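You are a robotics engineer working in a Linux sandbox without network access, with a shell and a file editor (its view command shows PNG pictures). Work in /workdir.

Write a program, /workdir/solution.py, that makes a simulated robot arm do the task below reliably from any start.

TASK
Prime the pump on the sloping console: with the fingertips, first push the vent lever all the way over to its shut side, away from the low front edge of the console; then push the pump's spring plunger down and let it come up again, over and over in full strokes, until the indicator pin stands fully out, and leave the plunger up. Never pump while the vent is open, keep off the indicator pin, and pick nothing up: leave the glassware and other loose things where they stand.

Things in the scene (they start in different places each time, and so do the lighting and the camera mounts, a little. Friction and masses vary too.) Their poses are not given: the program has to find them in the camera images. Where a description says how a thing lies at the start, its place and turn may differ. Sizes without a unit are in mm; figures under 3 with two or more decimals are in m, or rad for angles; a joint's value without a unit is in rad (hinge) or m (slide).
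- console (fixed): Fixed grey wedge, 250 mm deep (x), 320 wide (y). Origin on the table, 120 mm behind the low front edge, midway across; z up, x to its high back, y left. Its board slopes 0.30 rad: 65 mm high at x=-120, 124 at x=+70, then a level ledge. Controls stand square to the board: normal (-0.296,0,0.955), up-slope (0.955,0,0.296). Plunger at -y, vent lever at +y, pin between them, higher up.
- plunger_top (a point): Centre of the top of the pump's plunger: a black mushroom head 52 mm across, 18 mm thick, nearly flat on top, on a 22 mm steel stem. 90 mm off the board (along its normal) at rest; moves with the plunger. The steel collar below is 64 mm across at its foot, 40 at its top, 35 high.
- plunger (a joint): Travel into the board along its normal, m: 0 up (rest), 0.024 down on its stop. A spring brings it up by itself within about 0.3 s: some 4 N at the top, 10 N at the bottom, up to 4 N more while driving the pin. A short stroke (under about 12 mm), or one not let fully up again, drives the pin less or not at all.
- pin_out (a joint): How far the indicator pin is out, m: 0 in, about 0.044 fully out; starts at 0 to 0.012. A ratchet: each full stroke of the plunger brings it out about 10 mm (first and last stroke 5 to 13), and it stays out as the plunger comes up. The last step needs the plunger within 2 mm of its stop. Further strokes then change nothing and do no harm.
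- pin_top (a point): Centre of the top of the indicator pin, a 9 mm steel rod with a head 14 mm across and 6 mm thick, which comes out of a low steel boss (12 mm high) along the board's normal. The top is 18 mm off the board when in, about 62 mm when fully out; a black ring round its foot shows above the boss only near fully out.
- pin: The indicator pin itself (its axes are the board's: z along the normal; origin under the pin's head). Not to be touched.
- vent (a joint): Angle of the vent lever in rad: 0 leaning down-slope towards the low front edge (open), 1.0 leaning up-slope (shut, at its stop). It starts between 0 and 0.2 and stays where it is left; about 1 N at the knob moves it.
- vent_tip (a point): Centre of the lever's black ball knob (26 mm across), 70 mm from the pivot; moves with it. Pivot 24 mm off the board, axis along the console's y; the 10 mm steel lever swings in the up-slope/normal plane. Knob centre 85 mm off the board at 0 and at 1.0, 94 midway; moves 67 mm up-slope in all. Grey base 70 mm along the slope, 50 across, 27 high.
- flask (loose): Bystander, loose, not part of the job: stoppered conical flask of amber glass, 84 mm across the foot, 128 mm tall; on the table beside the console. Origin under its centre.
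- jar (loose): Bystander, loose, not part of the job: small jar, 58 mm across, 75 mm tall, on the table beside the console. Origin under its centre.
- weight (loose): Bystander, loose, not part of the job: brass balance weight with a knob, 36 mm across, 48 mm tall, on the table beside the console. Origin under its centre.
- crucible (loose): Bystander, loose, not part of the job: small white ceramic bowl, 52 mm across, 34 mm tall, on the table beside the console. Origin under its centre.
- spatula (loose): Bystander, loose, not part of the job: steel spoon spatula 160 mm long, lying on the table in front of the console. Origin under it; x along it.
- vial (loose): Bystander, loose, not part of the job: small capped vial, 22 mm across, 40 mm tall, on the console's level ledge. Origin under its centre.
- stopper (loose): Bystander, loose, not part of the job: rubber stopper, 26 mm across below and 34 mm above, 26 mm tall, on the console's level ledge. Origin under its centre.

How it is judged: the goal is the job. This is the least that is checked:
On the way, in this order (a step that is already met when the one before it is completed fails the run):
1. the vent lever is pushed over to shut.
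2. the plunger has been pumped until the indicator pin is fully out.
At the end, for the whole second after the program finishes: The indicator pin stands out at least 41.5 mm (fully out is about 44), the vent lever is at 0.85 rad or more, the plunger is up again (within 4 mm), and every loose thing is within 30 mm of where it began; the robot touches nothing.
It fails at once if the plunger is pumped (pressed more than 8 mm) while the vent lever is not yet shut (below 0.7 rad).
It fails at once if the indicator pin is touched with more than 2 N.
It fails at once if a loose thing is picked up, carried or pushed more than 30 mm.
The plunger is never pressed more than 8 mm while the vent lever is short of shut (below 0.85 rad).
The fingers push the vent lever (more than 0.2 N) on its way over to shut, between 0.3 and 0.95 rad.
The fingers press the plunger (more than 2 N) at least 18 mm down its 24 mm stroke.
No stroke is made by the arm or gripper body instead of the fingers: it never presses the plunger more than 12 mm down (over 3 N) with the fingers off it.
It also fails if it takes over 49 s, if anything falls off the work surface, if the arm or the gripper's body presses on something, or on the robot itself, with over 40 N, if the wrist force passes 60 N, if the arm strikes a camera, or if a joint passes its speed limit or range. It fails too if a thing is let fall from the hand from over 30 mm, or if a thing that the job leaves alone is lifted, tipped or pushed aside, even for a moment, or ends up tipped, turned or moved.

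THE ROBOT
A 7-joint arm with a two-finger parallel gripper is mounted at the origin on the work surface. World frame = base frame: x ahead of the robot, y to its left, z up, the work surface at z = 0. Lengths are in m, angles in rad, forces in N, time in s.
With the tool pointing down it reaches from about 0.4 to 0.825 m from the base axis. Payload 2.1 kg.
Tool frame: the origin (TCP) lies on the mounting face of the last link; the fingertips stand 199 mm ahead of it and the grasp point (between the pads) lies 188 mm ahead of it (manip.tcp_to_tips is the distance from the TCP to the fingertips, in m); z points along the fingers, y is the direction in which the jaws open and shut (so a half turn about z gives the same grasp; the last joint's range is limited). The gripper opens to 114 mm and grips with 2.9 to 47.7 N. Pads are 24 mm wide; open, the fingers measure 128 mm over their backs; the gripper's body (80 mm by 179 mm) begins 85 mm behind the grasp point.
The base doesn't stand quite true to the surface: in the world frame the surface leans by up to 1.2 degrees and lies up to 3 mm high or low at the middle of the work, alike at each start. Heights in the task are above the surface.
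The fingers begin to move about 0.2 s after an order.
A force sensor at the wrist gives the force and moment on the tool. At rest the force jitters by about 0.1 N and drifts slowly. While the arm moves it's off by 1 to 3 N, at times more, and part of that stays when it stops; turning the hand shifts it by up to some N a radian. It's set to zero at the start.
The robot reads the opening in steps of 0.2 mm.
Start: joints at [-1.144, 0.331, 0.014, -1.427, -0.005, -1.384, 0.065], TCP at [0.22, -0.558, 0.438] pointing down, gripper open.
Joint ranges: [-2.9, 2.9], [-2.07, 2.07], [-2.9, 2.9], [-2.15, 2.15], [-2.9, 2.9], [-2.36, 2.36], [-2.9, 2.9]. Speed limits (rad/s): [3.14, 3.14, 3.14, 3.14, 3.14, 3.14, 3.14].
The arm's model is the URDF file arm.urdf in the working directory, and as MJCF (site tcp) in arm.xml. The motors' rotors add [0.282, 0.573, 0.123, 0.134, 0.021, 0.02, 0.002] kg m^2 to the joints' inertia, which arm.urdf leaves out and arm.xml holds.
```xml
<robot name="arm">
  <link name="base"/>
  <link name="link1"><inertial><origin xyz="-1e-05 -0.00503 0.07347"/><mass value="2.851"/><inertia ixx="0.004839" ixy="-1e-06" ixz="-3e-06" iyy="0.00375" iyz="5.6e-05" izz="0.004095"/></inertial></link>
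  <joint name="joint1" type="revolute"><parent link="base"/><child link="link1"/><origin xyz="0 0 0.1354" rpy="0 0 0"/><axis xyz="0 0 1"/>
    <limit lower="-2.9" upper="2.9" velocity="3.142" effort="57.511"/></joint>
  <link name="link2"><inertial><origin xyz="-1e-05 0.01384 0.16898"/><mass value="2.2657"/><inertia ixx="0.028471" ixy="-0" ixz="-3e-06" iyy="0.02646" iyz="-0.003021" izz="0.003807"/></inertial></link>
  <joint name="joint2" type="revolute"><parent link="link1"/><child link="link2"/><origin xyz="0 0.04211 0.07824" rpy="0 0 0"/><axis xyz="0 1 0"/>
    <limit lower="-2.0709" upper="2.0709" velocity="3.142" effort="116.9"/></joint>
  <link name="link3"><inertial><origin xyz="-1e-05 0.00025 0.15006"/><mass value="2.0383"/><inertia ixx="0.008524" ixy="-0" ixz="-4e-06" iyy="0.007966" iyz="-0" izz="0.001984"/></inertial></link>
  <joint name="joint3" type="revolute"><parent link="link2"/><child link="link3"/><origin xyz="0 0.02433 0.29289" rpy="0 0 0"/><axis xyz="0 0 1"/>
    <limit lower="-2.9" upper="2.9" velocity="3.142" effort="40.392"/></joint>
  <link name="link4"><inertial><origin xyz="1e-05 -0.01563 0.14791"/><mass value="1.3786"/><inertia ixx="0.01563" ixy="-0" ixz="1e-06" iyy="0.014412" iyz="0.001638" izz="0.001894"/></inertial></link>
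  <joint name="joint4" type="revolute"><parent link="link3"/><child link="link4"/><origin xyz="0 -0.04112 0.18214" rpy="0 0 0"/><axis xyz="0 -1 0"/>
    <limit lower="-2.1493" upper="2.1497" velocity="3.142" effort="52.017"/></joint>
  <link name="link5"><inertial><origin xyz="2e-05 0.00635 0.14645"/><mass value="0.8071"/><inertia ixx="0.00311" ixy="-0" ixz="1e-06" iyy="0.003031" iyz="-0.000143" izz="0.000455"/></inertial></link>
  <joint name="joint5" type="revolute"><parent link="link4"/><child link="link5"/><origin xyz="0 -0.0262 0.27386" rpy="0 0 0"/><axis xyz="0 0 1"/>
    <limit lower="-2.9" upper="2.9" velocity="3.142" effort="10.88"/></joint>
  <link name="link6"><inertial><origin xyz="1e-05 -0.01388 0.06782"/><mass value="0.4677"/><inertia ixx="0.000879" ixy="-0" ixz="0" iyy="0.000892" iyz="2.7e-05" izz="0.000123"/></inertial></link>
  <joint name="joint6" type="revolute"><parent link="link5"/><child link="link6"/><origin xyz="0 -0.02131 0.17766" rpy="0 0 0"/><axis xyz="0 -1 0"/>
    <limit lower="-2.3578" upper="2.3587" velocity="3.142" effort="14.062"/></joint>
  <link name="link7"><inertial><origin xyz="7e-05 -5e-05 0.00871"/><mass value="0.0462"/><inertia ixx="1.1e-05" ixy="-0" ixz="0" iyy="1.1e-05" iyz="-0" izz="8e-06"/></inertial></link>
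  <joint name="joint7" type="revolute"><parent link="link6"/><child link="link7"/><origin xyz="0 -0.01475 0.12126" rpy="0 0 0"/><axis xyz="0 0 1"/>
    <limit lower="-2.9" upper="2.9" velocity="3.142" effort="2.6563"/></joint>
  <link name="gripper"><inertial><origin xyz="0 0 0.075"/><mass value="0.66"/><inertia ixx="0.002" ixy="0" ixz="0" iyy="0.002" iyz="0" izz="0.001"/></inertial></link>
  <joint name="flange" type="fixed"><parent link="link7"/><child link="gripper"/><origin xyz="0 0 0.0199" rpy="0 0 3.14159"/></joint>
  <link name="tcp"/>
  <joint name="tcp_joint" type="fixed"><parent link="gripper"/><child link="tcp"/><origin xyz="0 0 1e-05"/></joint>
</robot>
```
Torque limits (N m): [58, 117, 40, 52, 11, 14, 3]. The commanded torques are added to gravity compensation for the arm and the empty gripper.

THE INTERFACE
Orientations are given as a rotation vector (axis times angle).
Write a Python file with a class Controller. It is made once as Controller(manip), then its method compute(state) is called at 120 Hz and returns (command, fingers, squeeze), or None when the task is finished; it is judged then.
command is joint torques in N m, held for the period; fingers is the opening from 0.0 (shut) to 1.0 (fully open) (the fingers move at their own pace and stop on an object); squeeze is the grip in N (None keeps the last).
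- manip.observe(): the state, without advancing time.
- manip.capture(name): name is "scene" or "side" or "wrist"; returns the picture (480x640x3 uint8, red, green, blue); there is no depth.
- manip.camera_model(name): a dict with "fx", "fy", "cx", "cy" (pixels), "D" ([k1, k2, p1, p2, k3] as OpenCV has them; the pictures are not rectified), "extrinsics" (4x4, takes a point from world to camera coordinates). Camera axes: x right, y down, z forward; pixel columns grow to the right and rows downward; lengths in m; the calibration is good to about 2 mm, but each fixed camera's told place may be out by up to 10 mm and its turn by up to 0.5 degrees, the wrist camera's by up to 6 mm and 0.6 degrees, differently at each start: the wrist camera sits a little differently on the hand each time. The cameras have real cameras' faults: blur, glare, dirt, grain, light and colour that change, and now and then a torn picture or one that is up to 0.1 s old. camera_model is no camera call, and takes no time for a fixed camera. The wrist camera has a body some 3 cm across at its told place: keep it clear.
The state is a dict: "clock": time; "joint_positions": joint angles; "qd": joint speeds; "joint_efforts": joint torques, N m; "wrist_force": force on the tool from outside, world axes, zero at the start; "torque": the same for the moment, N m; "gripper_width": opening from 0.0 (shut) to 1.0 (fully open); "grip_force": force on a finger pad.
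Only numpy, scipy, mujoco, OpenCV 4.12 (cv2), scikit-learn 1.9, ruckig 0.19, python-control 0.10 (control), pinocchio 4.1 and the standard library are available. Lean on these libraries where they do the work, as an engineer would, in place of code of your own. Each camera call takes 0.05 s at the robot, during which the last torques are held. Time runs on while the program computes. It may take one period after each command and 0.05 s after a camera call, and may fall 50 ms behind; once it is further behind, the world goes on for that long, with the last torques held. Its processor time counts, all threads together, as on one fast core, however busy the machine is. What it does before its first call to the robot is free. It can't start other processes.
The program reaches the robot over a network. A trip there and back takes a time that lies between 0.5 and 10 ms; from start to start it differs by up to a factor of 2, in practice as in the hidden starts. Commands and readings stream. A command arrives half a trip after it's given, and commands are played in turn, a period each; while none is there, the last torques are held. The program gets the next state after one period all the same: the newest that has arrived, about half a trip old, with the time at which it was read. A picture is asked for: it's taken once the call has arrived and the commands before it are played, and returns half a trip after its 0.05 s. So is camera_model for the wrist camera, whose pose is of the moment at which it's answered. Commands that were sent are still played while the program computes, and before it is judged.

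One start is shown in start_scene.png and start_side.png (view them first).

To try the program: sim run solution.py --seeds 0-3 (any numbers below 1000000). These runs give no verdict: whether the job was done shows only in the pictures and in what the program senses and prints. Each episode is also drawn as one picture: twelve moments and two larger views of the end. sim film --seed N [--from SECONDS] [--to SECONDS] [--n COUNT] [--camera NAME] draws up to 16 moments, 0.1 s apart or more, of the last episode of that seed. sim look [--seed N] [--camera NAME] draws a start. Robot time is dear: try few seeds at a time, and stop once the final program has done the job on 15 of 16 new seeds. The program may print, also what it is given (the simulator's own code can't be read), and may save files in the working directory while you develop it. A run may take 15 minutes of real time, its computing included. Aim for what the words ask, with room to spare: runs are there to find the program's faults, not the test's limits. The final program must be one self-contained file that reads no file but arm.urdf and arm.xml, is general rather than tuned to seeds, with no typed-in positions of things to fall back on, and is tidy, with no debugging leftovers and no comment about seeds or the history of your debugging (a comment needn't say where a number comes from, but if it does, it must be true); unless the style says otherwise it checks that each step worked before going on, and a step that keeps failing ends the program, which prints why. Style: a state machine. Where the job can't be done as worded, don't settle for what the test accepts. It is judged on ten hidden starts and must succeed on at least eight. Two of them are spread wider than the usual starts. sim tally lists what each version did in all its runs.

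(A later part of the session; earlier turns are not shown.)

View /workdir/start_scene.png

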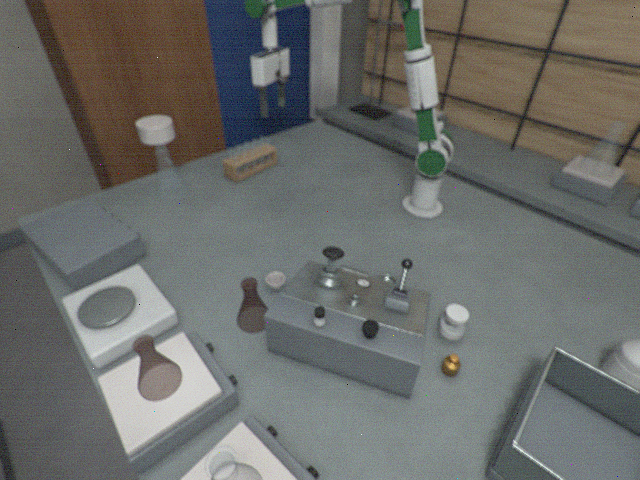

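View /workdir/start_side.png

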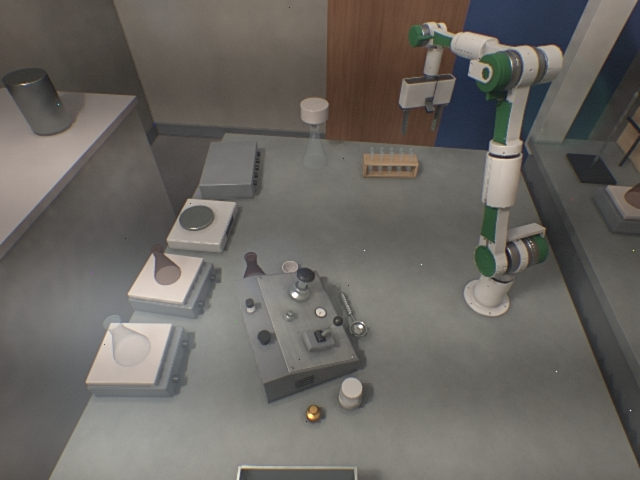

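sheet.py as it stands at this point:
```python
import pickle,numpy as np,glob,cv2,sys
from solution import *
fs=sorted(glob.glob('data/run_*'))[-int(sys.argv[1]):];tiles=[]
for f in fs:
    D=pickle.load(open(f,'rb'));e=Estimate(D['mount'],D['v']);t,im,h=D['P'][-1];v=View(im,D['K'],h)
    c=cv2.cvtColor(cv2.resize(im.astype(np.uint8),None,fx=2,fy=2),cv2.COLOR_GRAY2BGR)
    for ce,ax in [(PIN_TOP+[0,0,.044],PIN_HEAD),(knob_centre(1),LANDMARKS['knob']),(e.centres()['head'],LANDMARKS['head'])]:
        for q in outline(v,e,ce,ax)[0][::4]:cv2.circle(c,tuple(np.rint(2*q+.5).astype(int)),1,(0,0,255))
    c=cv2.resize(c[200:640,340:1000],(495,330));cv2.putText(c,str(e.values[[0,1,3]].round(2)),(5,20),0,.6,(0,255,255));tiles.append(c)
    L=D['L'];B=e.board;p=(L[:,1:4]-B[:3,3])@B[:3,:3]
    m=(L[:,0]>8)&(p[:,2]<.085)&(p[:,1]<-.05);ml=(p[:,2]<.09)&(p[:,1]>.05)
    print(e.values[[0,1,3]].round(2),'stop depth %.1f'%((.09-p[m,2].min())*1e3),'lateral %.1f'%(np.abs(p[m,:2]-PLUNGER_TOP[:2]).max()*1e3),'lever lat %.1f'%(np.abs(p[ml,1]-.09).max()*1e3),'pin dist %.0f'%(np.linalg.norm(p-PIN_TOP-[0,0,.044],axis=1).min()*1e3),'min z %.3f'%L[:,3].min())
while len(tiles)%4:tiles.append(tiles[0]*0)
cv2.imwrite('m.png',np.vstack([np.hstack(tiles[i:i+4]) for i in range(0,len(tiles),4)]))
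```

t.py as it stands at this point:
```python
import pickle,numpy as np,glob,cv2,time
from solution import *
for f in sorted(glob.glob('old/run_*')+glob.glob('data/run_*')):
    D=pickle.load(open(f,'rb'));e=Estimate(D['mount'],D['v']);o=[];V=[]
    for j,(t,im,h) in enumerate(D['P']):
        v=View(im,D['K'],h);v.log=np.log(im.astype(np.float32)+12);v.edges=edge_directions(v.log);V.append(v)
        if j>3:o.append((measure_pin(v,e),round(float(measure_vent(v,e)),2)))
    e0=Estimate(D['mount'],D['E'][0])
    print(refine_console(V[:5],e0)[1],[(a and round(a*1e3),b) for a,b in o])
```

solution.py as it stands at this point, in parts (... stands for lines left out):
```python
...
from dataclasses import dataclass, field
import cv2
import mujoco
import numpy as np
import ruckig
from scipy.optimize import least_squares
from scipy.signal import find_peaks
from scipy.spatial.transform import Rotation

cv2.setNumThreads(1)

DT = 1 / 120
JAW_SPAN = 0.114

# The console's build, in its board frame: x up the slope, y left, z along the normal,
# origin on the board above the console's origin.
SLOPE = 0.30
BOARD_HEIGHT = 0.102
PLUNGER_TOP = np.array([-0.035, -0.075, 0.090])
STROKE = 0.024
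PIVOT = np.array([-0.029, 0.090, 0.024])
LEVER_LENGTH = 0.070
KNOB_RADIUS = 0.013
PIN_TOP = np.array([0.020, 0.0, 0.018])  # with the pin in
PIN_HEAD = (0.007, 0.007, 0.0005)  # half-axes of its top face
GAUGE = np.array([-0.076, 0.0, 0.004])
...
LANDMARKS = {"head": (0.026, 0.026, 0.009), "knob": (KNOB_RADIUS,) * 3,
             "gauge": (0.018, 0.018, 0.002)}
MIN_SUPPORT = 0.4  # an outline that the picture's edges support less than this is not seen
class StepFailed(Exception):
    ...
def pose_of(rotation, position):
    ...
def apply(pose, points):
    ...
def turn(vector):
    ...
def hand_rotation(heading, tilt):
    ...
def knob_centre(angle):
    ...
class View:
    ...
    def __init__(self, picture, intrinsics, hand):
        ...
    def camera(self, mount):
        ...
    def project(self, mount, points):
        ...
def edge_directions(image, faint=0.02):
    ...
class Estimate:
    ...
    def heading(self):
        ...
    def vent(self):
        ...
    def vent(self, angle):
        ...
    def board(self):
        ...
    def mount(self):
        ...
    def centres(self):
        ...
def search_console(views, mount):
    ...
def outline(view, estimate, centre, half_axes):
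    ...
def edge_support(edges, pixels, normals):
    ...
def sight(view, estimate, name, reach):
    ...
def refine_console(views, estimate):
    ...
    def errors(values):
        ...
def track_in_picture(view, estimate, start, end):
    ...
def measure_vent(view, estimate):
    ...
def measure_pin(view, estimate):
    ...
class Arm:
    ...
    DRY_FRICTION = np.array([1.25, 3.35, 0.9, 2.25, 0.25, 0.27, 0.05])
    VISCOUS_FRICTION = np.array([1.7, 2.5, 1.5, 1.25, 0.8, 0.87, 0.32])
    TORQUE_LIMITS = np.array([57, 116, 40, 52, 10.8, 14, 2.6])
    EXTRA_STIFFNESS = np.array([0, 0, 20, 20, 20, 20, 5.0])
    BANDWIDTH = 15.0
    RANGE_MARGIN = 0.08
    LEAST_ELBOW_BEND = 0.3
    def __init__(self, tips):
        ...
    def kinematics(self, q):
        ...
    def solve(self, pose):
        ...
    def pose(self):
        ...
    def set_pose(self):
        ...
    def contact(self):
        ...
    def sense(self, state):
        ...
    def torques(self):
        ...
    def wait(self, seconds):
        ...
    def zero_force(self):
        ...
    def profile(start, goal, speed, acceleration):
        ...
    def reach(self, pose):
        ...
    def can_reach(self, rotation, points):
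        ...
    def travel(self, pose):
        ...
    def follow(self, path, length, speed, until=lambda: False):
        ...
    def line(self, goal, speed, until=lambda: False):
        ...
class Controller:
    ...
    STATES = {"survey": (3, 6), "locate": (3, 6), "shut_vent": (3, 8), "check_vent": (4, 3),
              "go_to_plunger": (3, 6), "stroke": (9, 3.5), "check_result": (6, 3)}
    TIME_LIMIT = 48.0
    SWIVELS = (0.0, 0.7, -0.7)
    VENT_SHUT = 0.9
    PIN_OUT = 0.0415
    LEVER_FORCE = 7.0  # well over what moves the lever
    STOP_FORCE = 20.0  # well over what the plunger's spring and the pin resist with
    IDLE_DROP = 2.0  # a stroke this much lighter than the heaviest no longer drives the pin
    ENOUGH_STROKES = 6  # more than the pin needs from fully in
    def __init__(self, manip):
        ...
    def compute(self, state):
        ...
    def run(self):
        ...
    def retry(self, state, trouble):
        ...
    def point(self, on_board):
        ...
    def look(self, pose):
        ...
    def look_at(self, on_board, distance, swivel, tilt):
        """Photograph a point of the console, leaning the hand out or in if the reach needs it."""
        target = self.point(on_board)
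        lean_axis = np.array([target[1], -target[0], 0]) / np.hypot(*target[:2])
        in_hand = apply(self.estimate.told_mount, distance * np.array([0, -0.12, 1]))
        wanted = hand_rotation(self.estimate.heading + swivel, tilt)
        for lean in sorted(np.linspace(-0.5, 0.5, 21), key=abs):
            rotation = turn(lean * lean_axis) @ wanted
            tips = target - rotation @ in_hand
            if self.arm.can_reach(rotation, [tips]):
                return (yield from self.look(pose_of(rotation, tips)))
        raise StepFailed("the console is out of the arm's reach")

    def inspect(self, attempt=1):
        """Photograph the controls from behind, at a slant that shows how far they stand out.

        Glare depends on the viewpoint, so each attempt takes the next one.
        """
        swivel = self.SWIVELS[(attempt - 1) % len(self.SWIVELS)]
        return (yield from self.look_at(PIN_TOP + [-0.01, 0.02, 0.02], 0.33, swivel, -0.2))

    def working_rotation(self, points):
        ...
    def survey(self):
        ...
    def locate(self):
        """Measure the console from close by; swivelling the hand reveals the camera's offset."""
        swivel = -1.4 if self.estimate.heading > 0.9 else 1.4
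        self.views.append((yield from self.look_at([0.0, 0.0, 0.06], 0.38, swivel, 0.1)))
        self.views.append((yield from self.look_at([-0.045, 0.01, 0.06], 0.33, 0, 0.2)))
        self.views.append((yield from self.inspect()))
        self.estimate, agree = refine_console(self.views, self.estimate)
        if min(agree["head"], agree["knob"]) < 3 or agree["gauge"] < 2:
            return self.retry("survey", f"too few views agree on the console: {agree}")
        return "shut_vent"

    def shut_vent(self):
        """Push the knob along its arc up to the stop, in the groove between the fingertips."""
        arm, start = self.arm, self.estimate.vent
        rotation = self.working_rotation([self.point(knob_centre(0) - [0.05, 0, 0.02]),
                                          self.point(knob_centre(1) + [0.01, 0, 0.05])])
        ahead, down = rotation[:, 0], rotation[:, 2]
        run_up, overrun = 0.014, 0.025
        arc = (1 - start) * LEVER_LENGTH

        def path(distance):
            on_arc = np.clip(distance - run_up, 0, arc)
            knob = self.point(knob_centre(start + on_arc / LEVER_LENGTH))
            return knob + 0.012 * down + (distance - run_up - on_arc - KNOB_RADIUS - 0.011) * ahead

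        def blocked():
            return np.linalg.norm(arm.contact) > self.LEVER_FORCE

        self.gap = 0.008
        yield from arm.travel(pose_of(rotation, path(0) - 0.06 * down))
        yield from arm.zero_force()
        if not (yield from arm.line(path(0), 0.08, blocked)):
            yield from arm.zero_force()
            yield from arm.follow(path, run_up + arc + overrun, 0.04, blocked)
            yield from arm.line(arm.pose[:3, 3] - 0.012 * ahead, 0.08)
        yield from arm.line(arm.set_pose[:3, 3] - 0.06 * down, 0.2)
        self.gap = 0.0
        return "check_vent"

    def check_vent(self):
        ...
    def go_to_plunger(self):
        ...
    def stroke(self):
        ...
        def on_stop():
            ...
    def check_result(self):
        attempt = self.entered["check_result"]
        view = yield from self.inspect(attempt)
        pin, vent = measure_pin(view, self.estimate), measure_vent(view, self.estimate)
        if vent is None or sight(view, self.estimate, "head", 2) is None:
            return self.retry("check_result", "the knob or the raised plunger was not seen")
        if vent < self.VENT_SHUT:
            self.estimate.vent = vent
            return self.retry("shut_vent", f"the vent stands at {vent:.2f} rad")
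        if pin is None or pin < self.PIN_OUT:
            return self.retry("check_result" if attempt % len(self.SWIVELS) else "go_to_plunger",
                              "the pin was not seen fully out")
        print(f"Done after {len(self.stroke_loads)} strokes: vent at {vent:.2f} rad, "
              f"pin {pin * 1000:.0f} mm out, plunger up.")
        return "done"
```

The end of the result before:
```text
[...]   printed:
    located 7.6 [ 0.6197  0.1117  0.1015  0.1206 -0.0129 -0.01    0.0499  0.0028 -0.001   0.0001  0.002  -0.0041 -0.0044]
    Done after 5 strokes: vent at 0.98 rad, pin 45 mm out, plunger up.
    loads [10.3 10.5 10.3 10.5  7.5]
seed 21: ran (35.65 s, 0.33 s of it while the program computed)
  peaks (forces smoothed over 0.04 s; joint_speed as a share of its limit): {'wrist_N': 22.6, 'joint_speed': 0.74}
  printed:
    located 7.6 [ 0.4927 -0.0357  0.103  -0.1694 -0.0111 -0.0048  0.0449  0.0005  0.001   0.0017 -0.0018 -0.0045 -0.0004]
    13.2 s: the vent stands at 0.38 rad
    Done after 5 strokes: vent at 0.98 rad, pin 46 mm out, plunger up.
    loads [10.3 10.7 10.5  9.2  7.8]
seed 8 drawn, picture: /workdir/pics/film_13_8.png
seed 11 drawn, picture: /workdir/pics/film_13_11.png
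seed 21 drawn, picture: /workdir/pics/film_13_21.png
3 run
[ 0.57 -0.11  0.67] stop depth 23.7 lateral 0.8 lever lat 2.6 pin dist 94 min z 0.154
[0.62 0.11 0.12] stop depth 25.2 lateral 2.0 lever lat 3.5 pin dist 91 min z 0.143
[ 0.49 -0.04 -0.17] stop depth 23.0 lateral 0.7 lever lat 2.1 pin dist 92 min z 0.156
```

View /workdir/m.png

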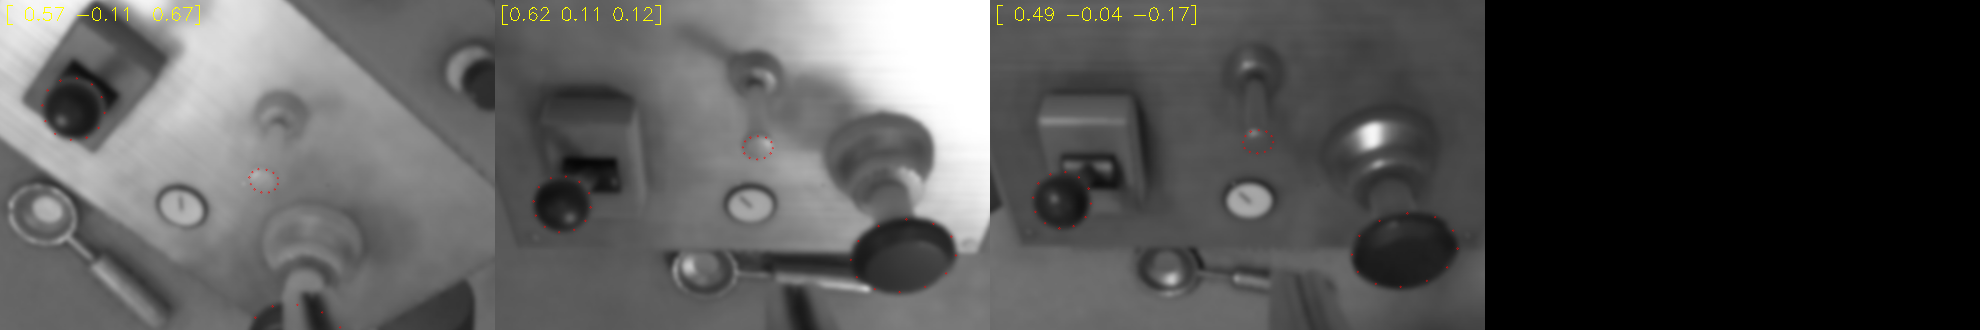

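```bash
cd /workdir; cat > t.py <<'E'
import pickle,numpy as np,glob,cv2
from solution import *
import matplotlib;matplotlib.use('Agg');import matplotlib.pyplot as plt
fs=sorted(glob.glob('data/run_*'))[-7:]
fig,ax=plt.subplots(4,2,figsize=(20,14));ax=ax.ravel();A=Arm(.199)
for k,f in enumerate(fs):
    D=pickle.load(open(f,'rb'));e=Estimate(D['mount'],D['v'])
    L=D['L'];B=e.board;p=(L[:,1:4]-B[:3,3])@B[:3,:3];r=(L[:,4:7]-B[:3,3])@B[:3,:3];F=L[:,10:13]@B[:3,:3]
    m=(L[:,0]>8)&(L[:,0]<18 if k==6 else L[:,0]<13.5);ax[k].plot(L[m,0],F[m]);ax[k].plot(L[m,0],np.linalg.norm(F[m],axis=1),'k');ax[k].plot(L[m,0],(p[m]-PIVOT)[:,::2]*100,'--');ax[k].plot(L[m,0],(r[m]-PIVOT)[:,::2]*100,':');ax[k].grid();ax[k].set_ylim(-8,9)
    R=A.kinematics(L[np.searchsorted(L[:,0],9.5),13:20])[0];ax[k].set_title('%s tilt %.2f'%(e.values[[0,1,3]].round(2),np.arcsin(R[2,0])))
plt.tight_layout();plt.savefig('m3.png',dpi=90)
E
python t.py; sim film --seed 21 --from 9 --to 12 --n 12 --camera wrist
```

View /workdir/m3.png

```text
picture: /workdir/pics/part_0_21.png
```

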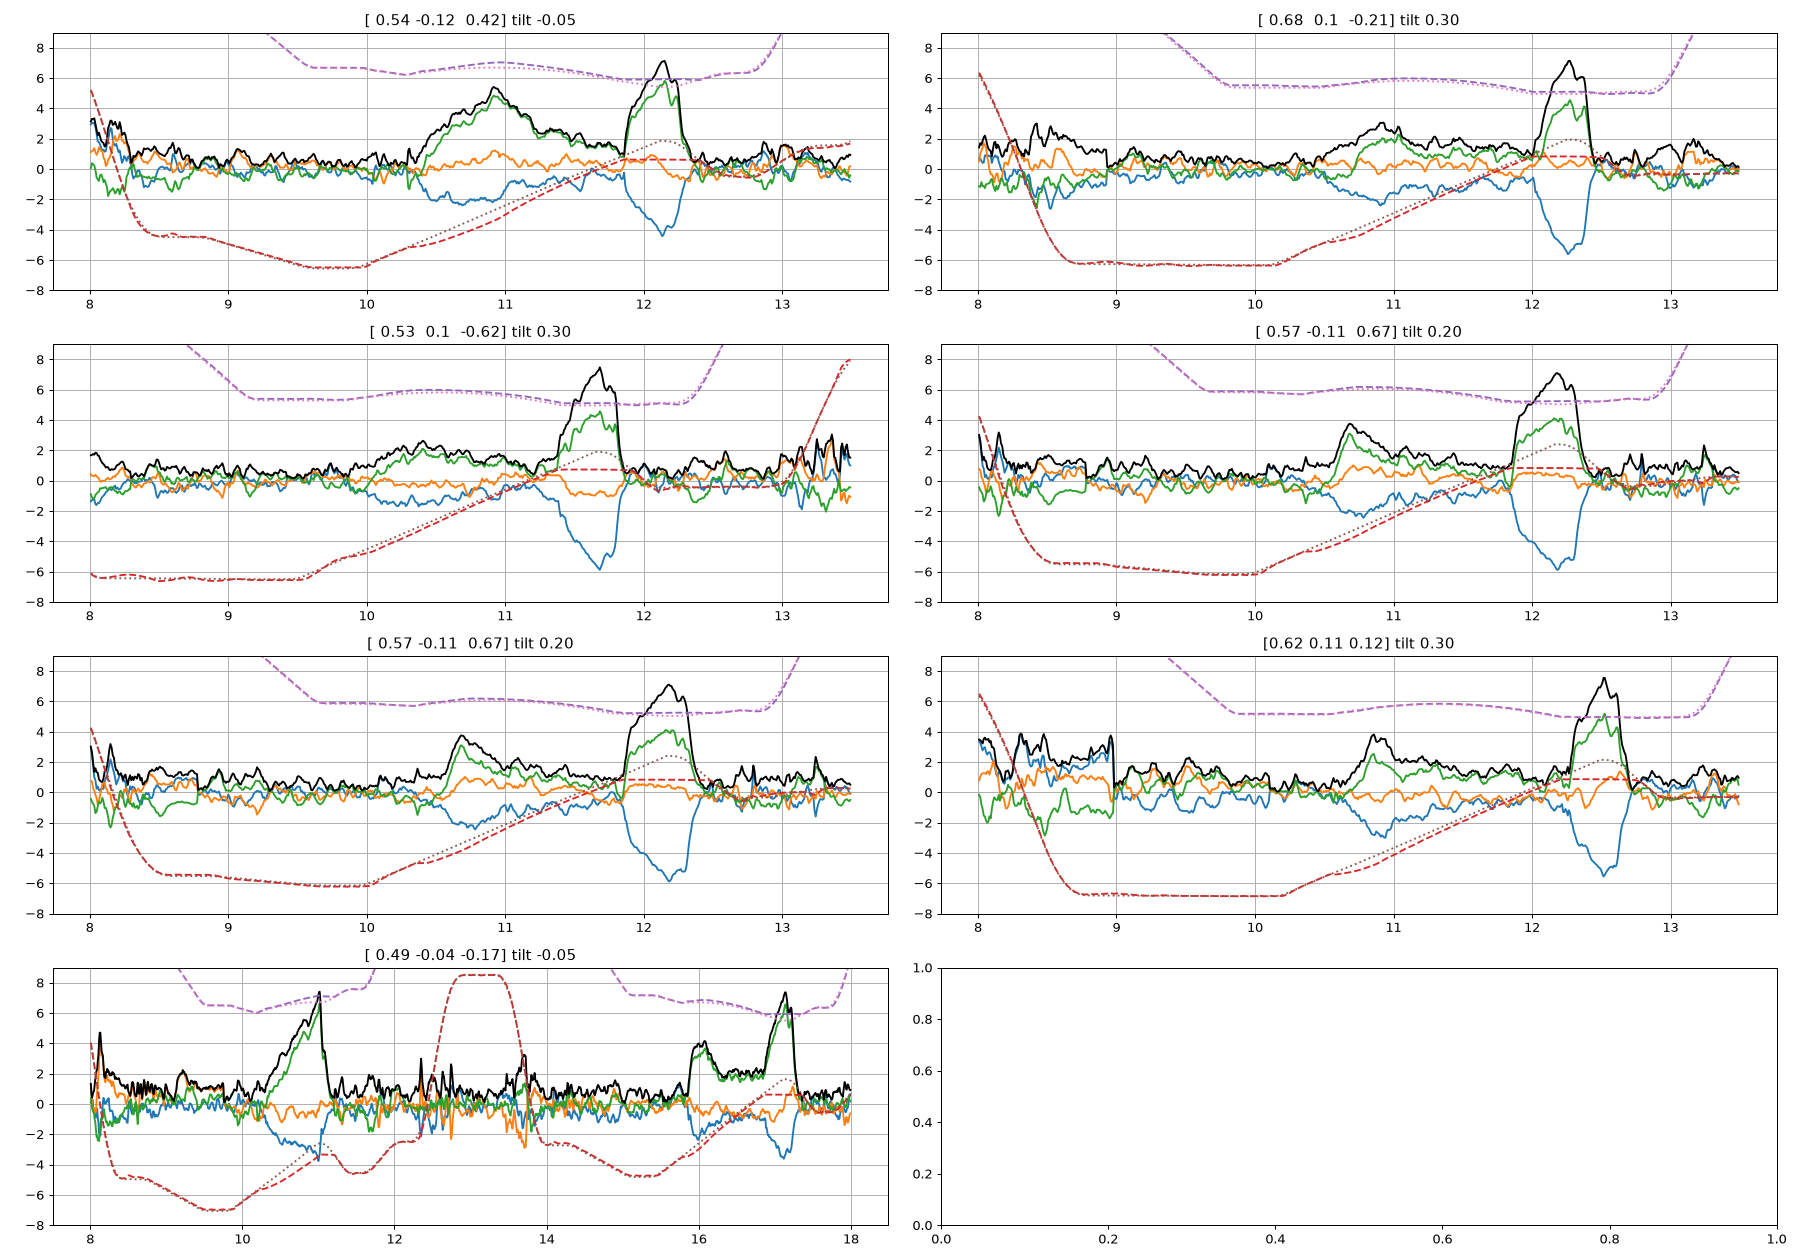

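```bash
cd /workdir; python - <<'E'
s=open('solution.py').read()
def rep(a,b):
    global s
    assert s.count(a)==1,a
    s=s.replace(a,b)
rep('''            knob = self.point(knob_centre(start + on_arc / LEVER_LENGTH))
            return knob + 0.012 * down + (distance - run_up - on_arc - KNOB_RADIUS - 0.011) * ahead
''','''            angle = start + on_arc / LEVER_LENGTH
            # The pads grip the knob, so they rise with its surface as it turns.
            below = 0.011 + KNOB_RADIUS * (1 - angle)
            behind = KNOB_RADIUS + PAD_WIDTH / 2 - (distance - run_up - on_arc)
            return self.point(knob_centre(angle)) + below * down - behind * ahead
''')
rep('JAW_SPAN = 0.114\n','JAW_SPAN = 0.114\nPAD_WIDTH = 0.024\n')
rep('knob_centre(0) - [0.05, 0, 0.02]','knob_centre(0) - [0.05, 0, 0.025]')
rep('np.array([0, -0.12, 1])','np.array([0, -0.22, 1])')
rep('0.38, swivel, 0.1)','0.38, swivel, 0.2)')
rep('0.33, 0, 0.2)','0.33, 0, 0.3)')
rep('0.33, swivel, -0.2)','0.33, swivel, -0.1)')
rep('''        if vent is None or sight(view, self.estimate, "head", 2) is None:
            return self.retry("check_result", "the knob or the raised plunger was not seen")
        if vent < self.VENT_SHUT:''','''        if vent is None:
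            return self.retry("check_result", "the vent's knob was not seen")
        if vent < self.VENT_SHUT:''')
rep('''                              "the pin was not seen fully out")
''','''                              "the pin was not seen fully out")
        if sight(view, self.estimate, "head", 2) is None:
            return self.retry("check_result", "the plunger was not seen up")
''')
open('solution.py','w').write(s)
E
cat solution.py tail.py > dev.py; sim run dev.py --seeds 21,11; python sheet.py 2; sed -i 's/\[-7:\]/[-2:]/' t.py; python t.py; python -c "
import pickle,glob,cv2,numpy as np
cv2.imwrite('m2.png',np.vstack([np.hstack([D['P'][i][1] for i in (2,3,4,-1)]).astype(np.uint8) for D in [pickle.load(open(f,'rb')) for f in sorted(glob.glob('data/run_*'))[-2:]]]))"
```

View /workdir/m3.png

View /workdir/m2.png

```text
seed 21: ran (32.47 s, 0.21 s of it while the program computed)
  peaks (forces smoothed over 0.04 s; joint_speed as a share of its limit): {'wrist_N': 22.57, 'joint_speed': 0.76}
  printed:
    located 7.6 [ 0.4927 -0.0358  0.1025 -0.1675 -0.0126 -0.0068  0.0502  0.0006  0.0007  0.0021 -0.0024 -0.0046 -0.0003]
    28.5 s: the pin was not seen fully out
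    29.7 s: the pin was not seen fully out
    Done after 5 strokes: vent at 1.00 rad, pin 46 mm out, plunger up.
    loads [10.4 10.4 10.5  9.6  7.7]
seed 11: ran (28.34 s, 0.17 s of it while the program computed)
  peaks (forces smoothed over 0.04 s; joint_speed as a share of its limit): {'wrist_N': 24.88, 'joint_speed': 0.72}
  printed:
    located 7.7 [ 0.5717 -0.1134  0.1014  0.6703 -0.0102 -0.0128  0.1765 -0.0012 -0.0059  0.0002 -0.0015 -0.0071 -0.0008]
    Done after 4 strokes: vent at 1.00 rad, pin 45 mm out, plunger up.
    loads [10.4 10.8 10.6  7.4]
seed 11 drawn, picture: /workdir/pics/film_15_11.png
seed 21 drawn, picture: /workdir/pics/film_15_21.png
2 run
[ 0.57 -0.11  0.67] stop depth 21.4 lateral 1.8 lever lat 2.3 pin dist 94 min z 0.144
[ 0.49 -0.04 -0.17] stop depth 22.5 lateral 0.9 lever lat 1.9 pin dist 92 min z 0.144
```

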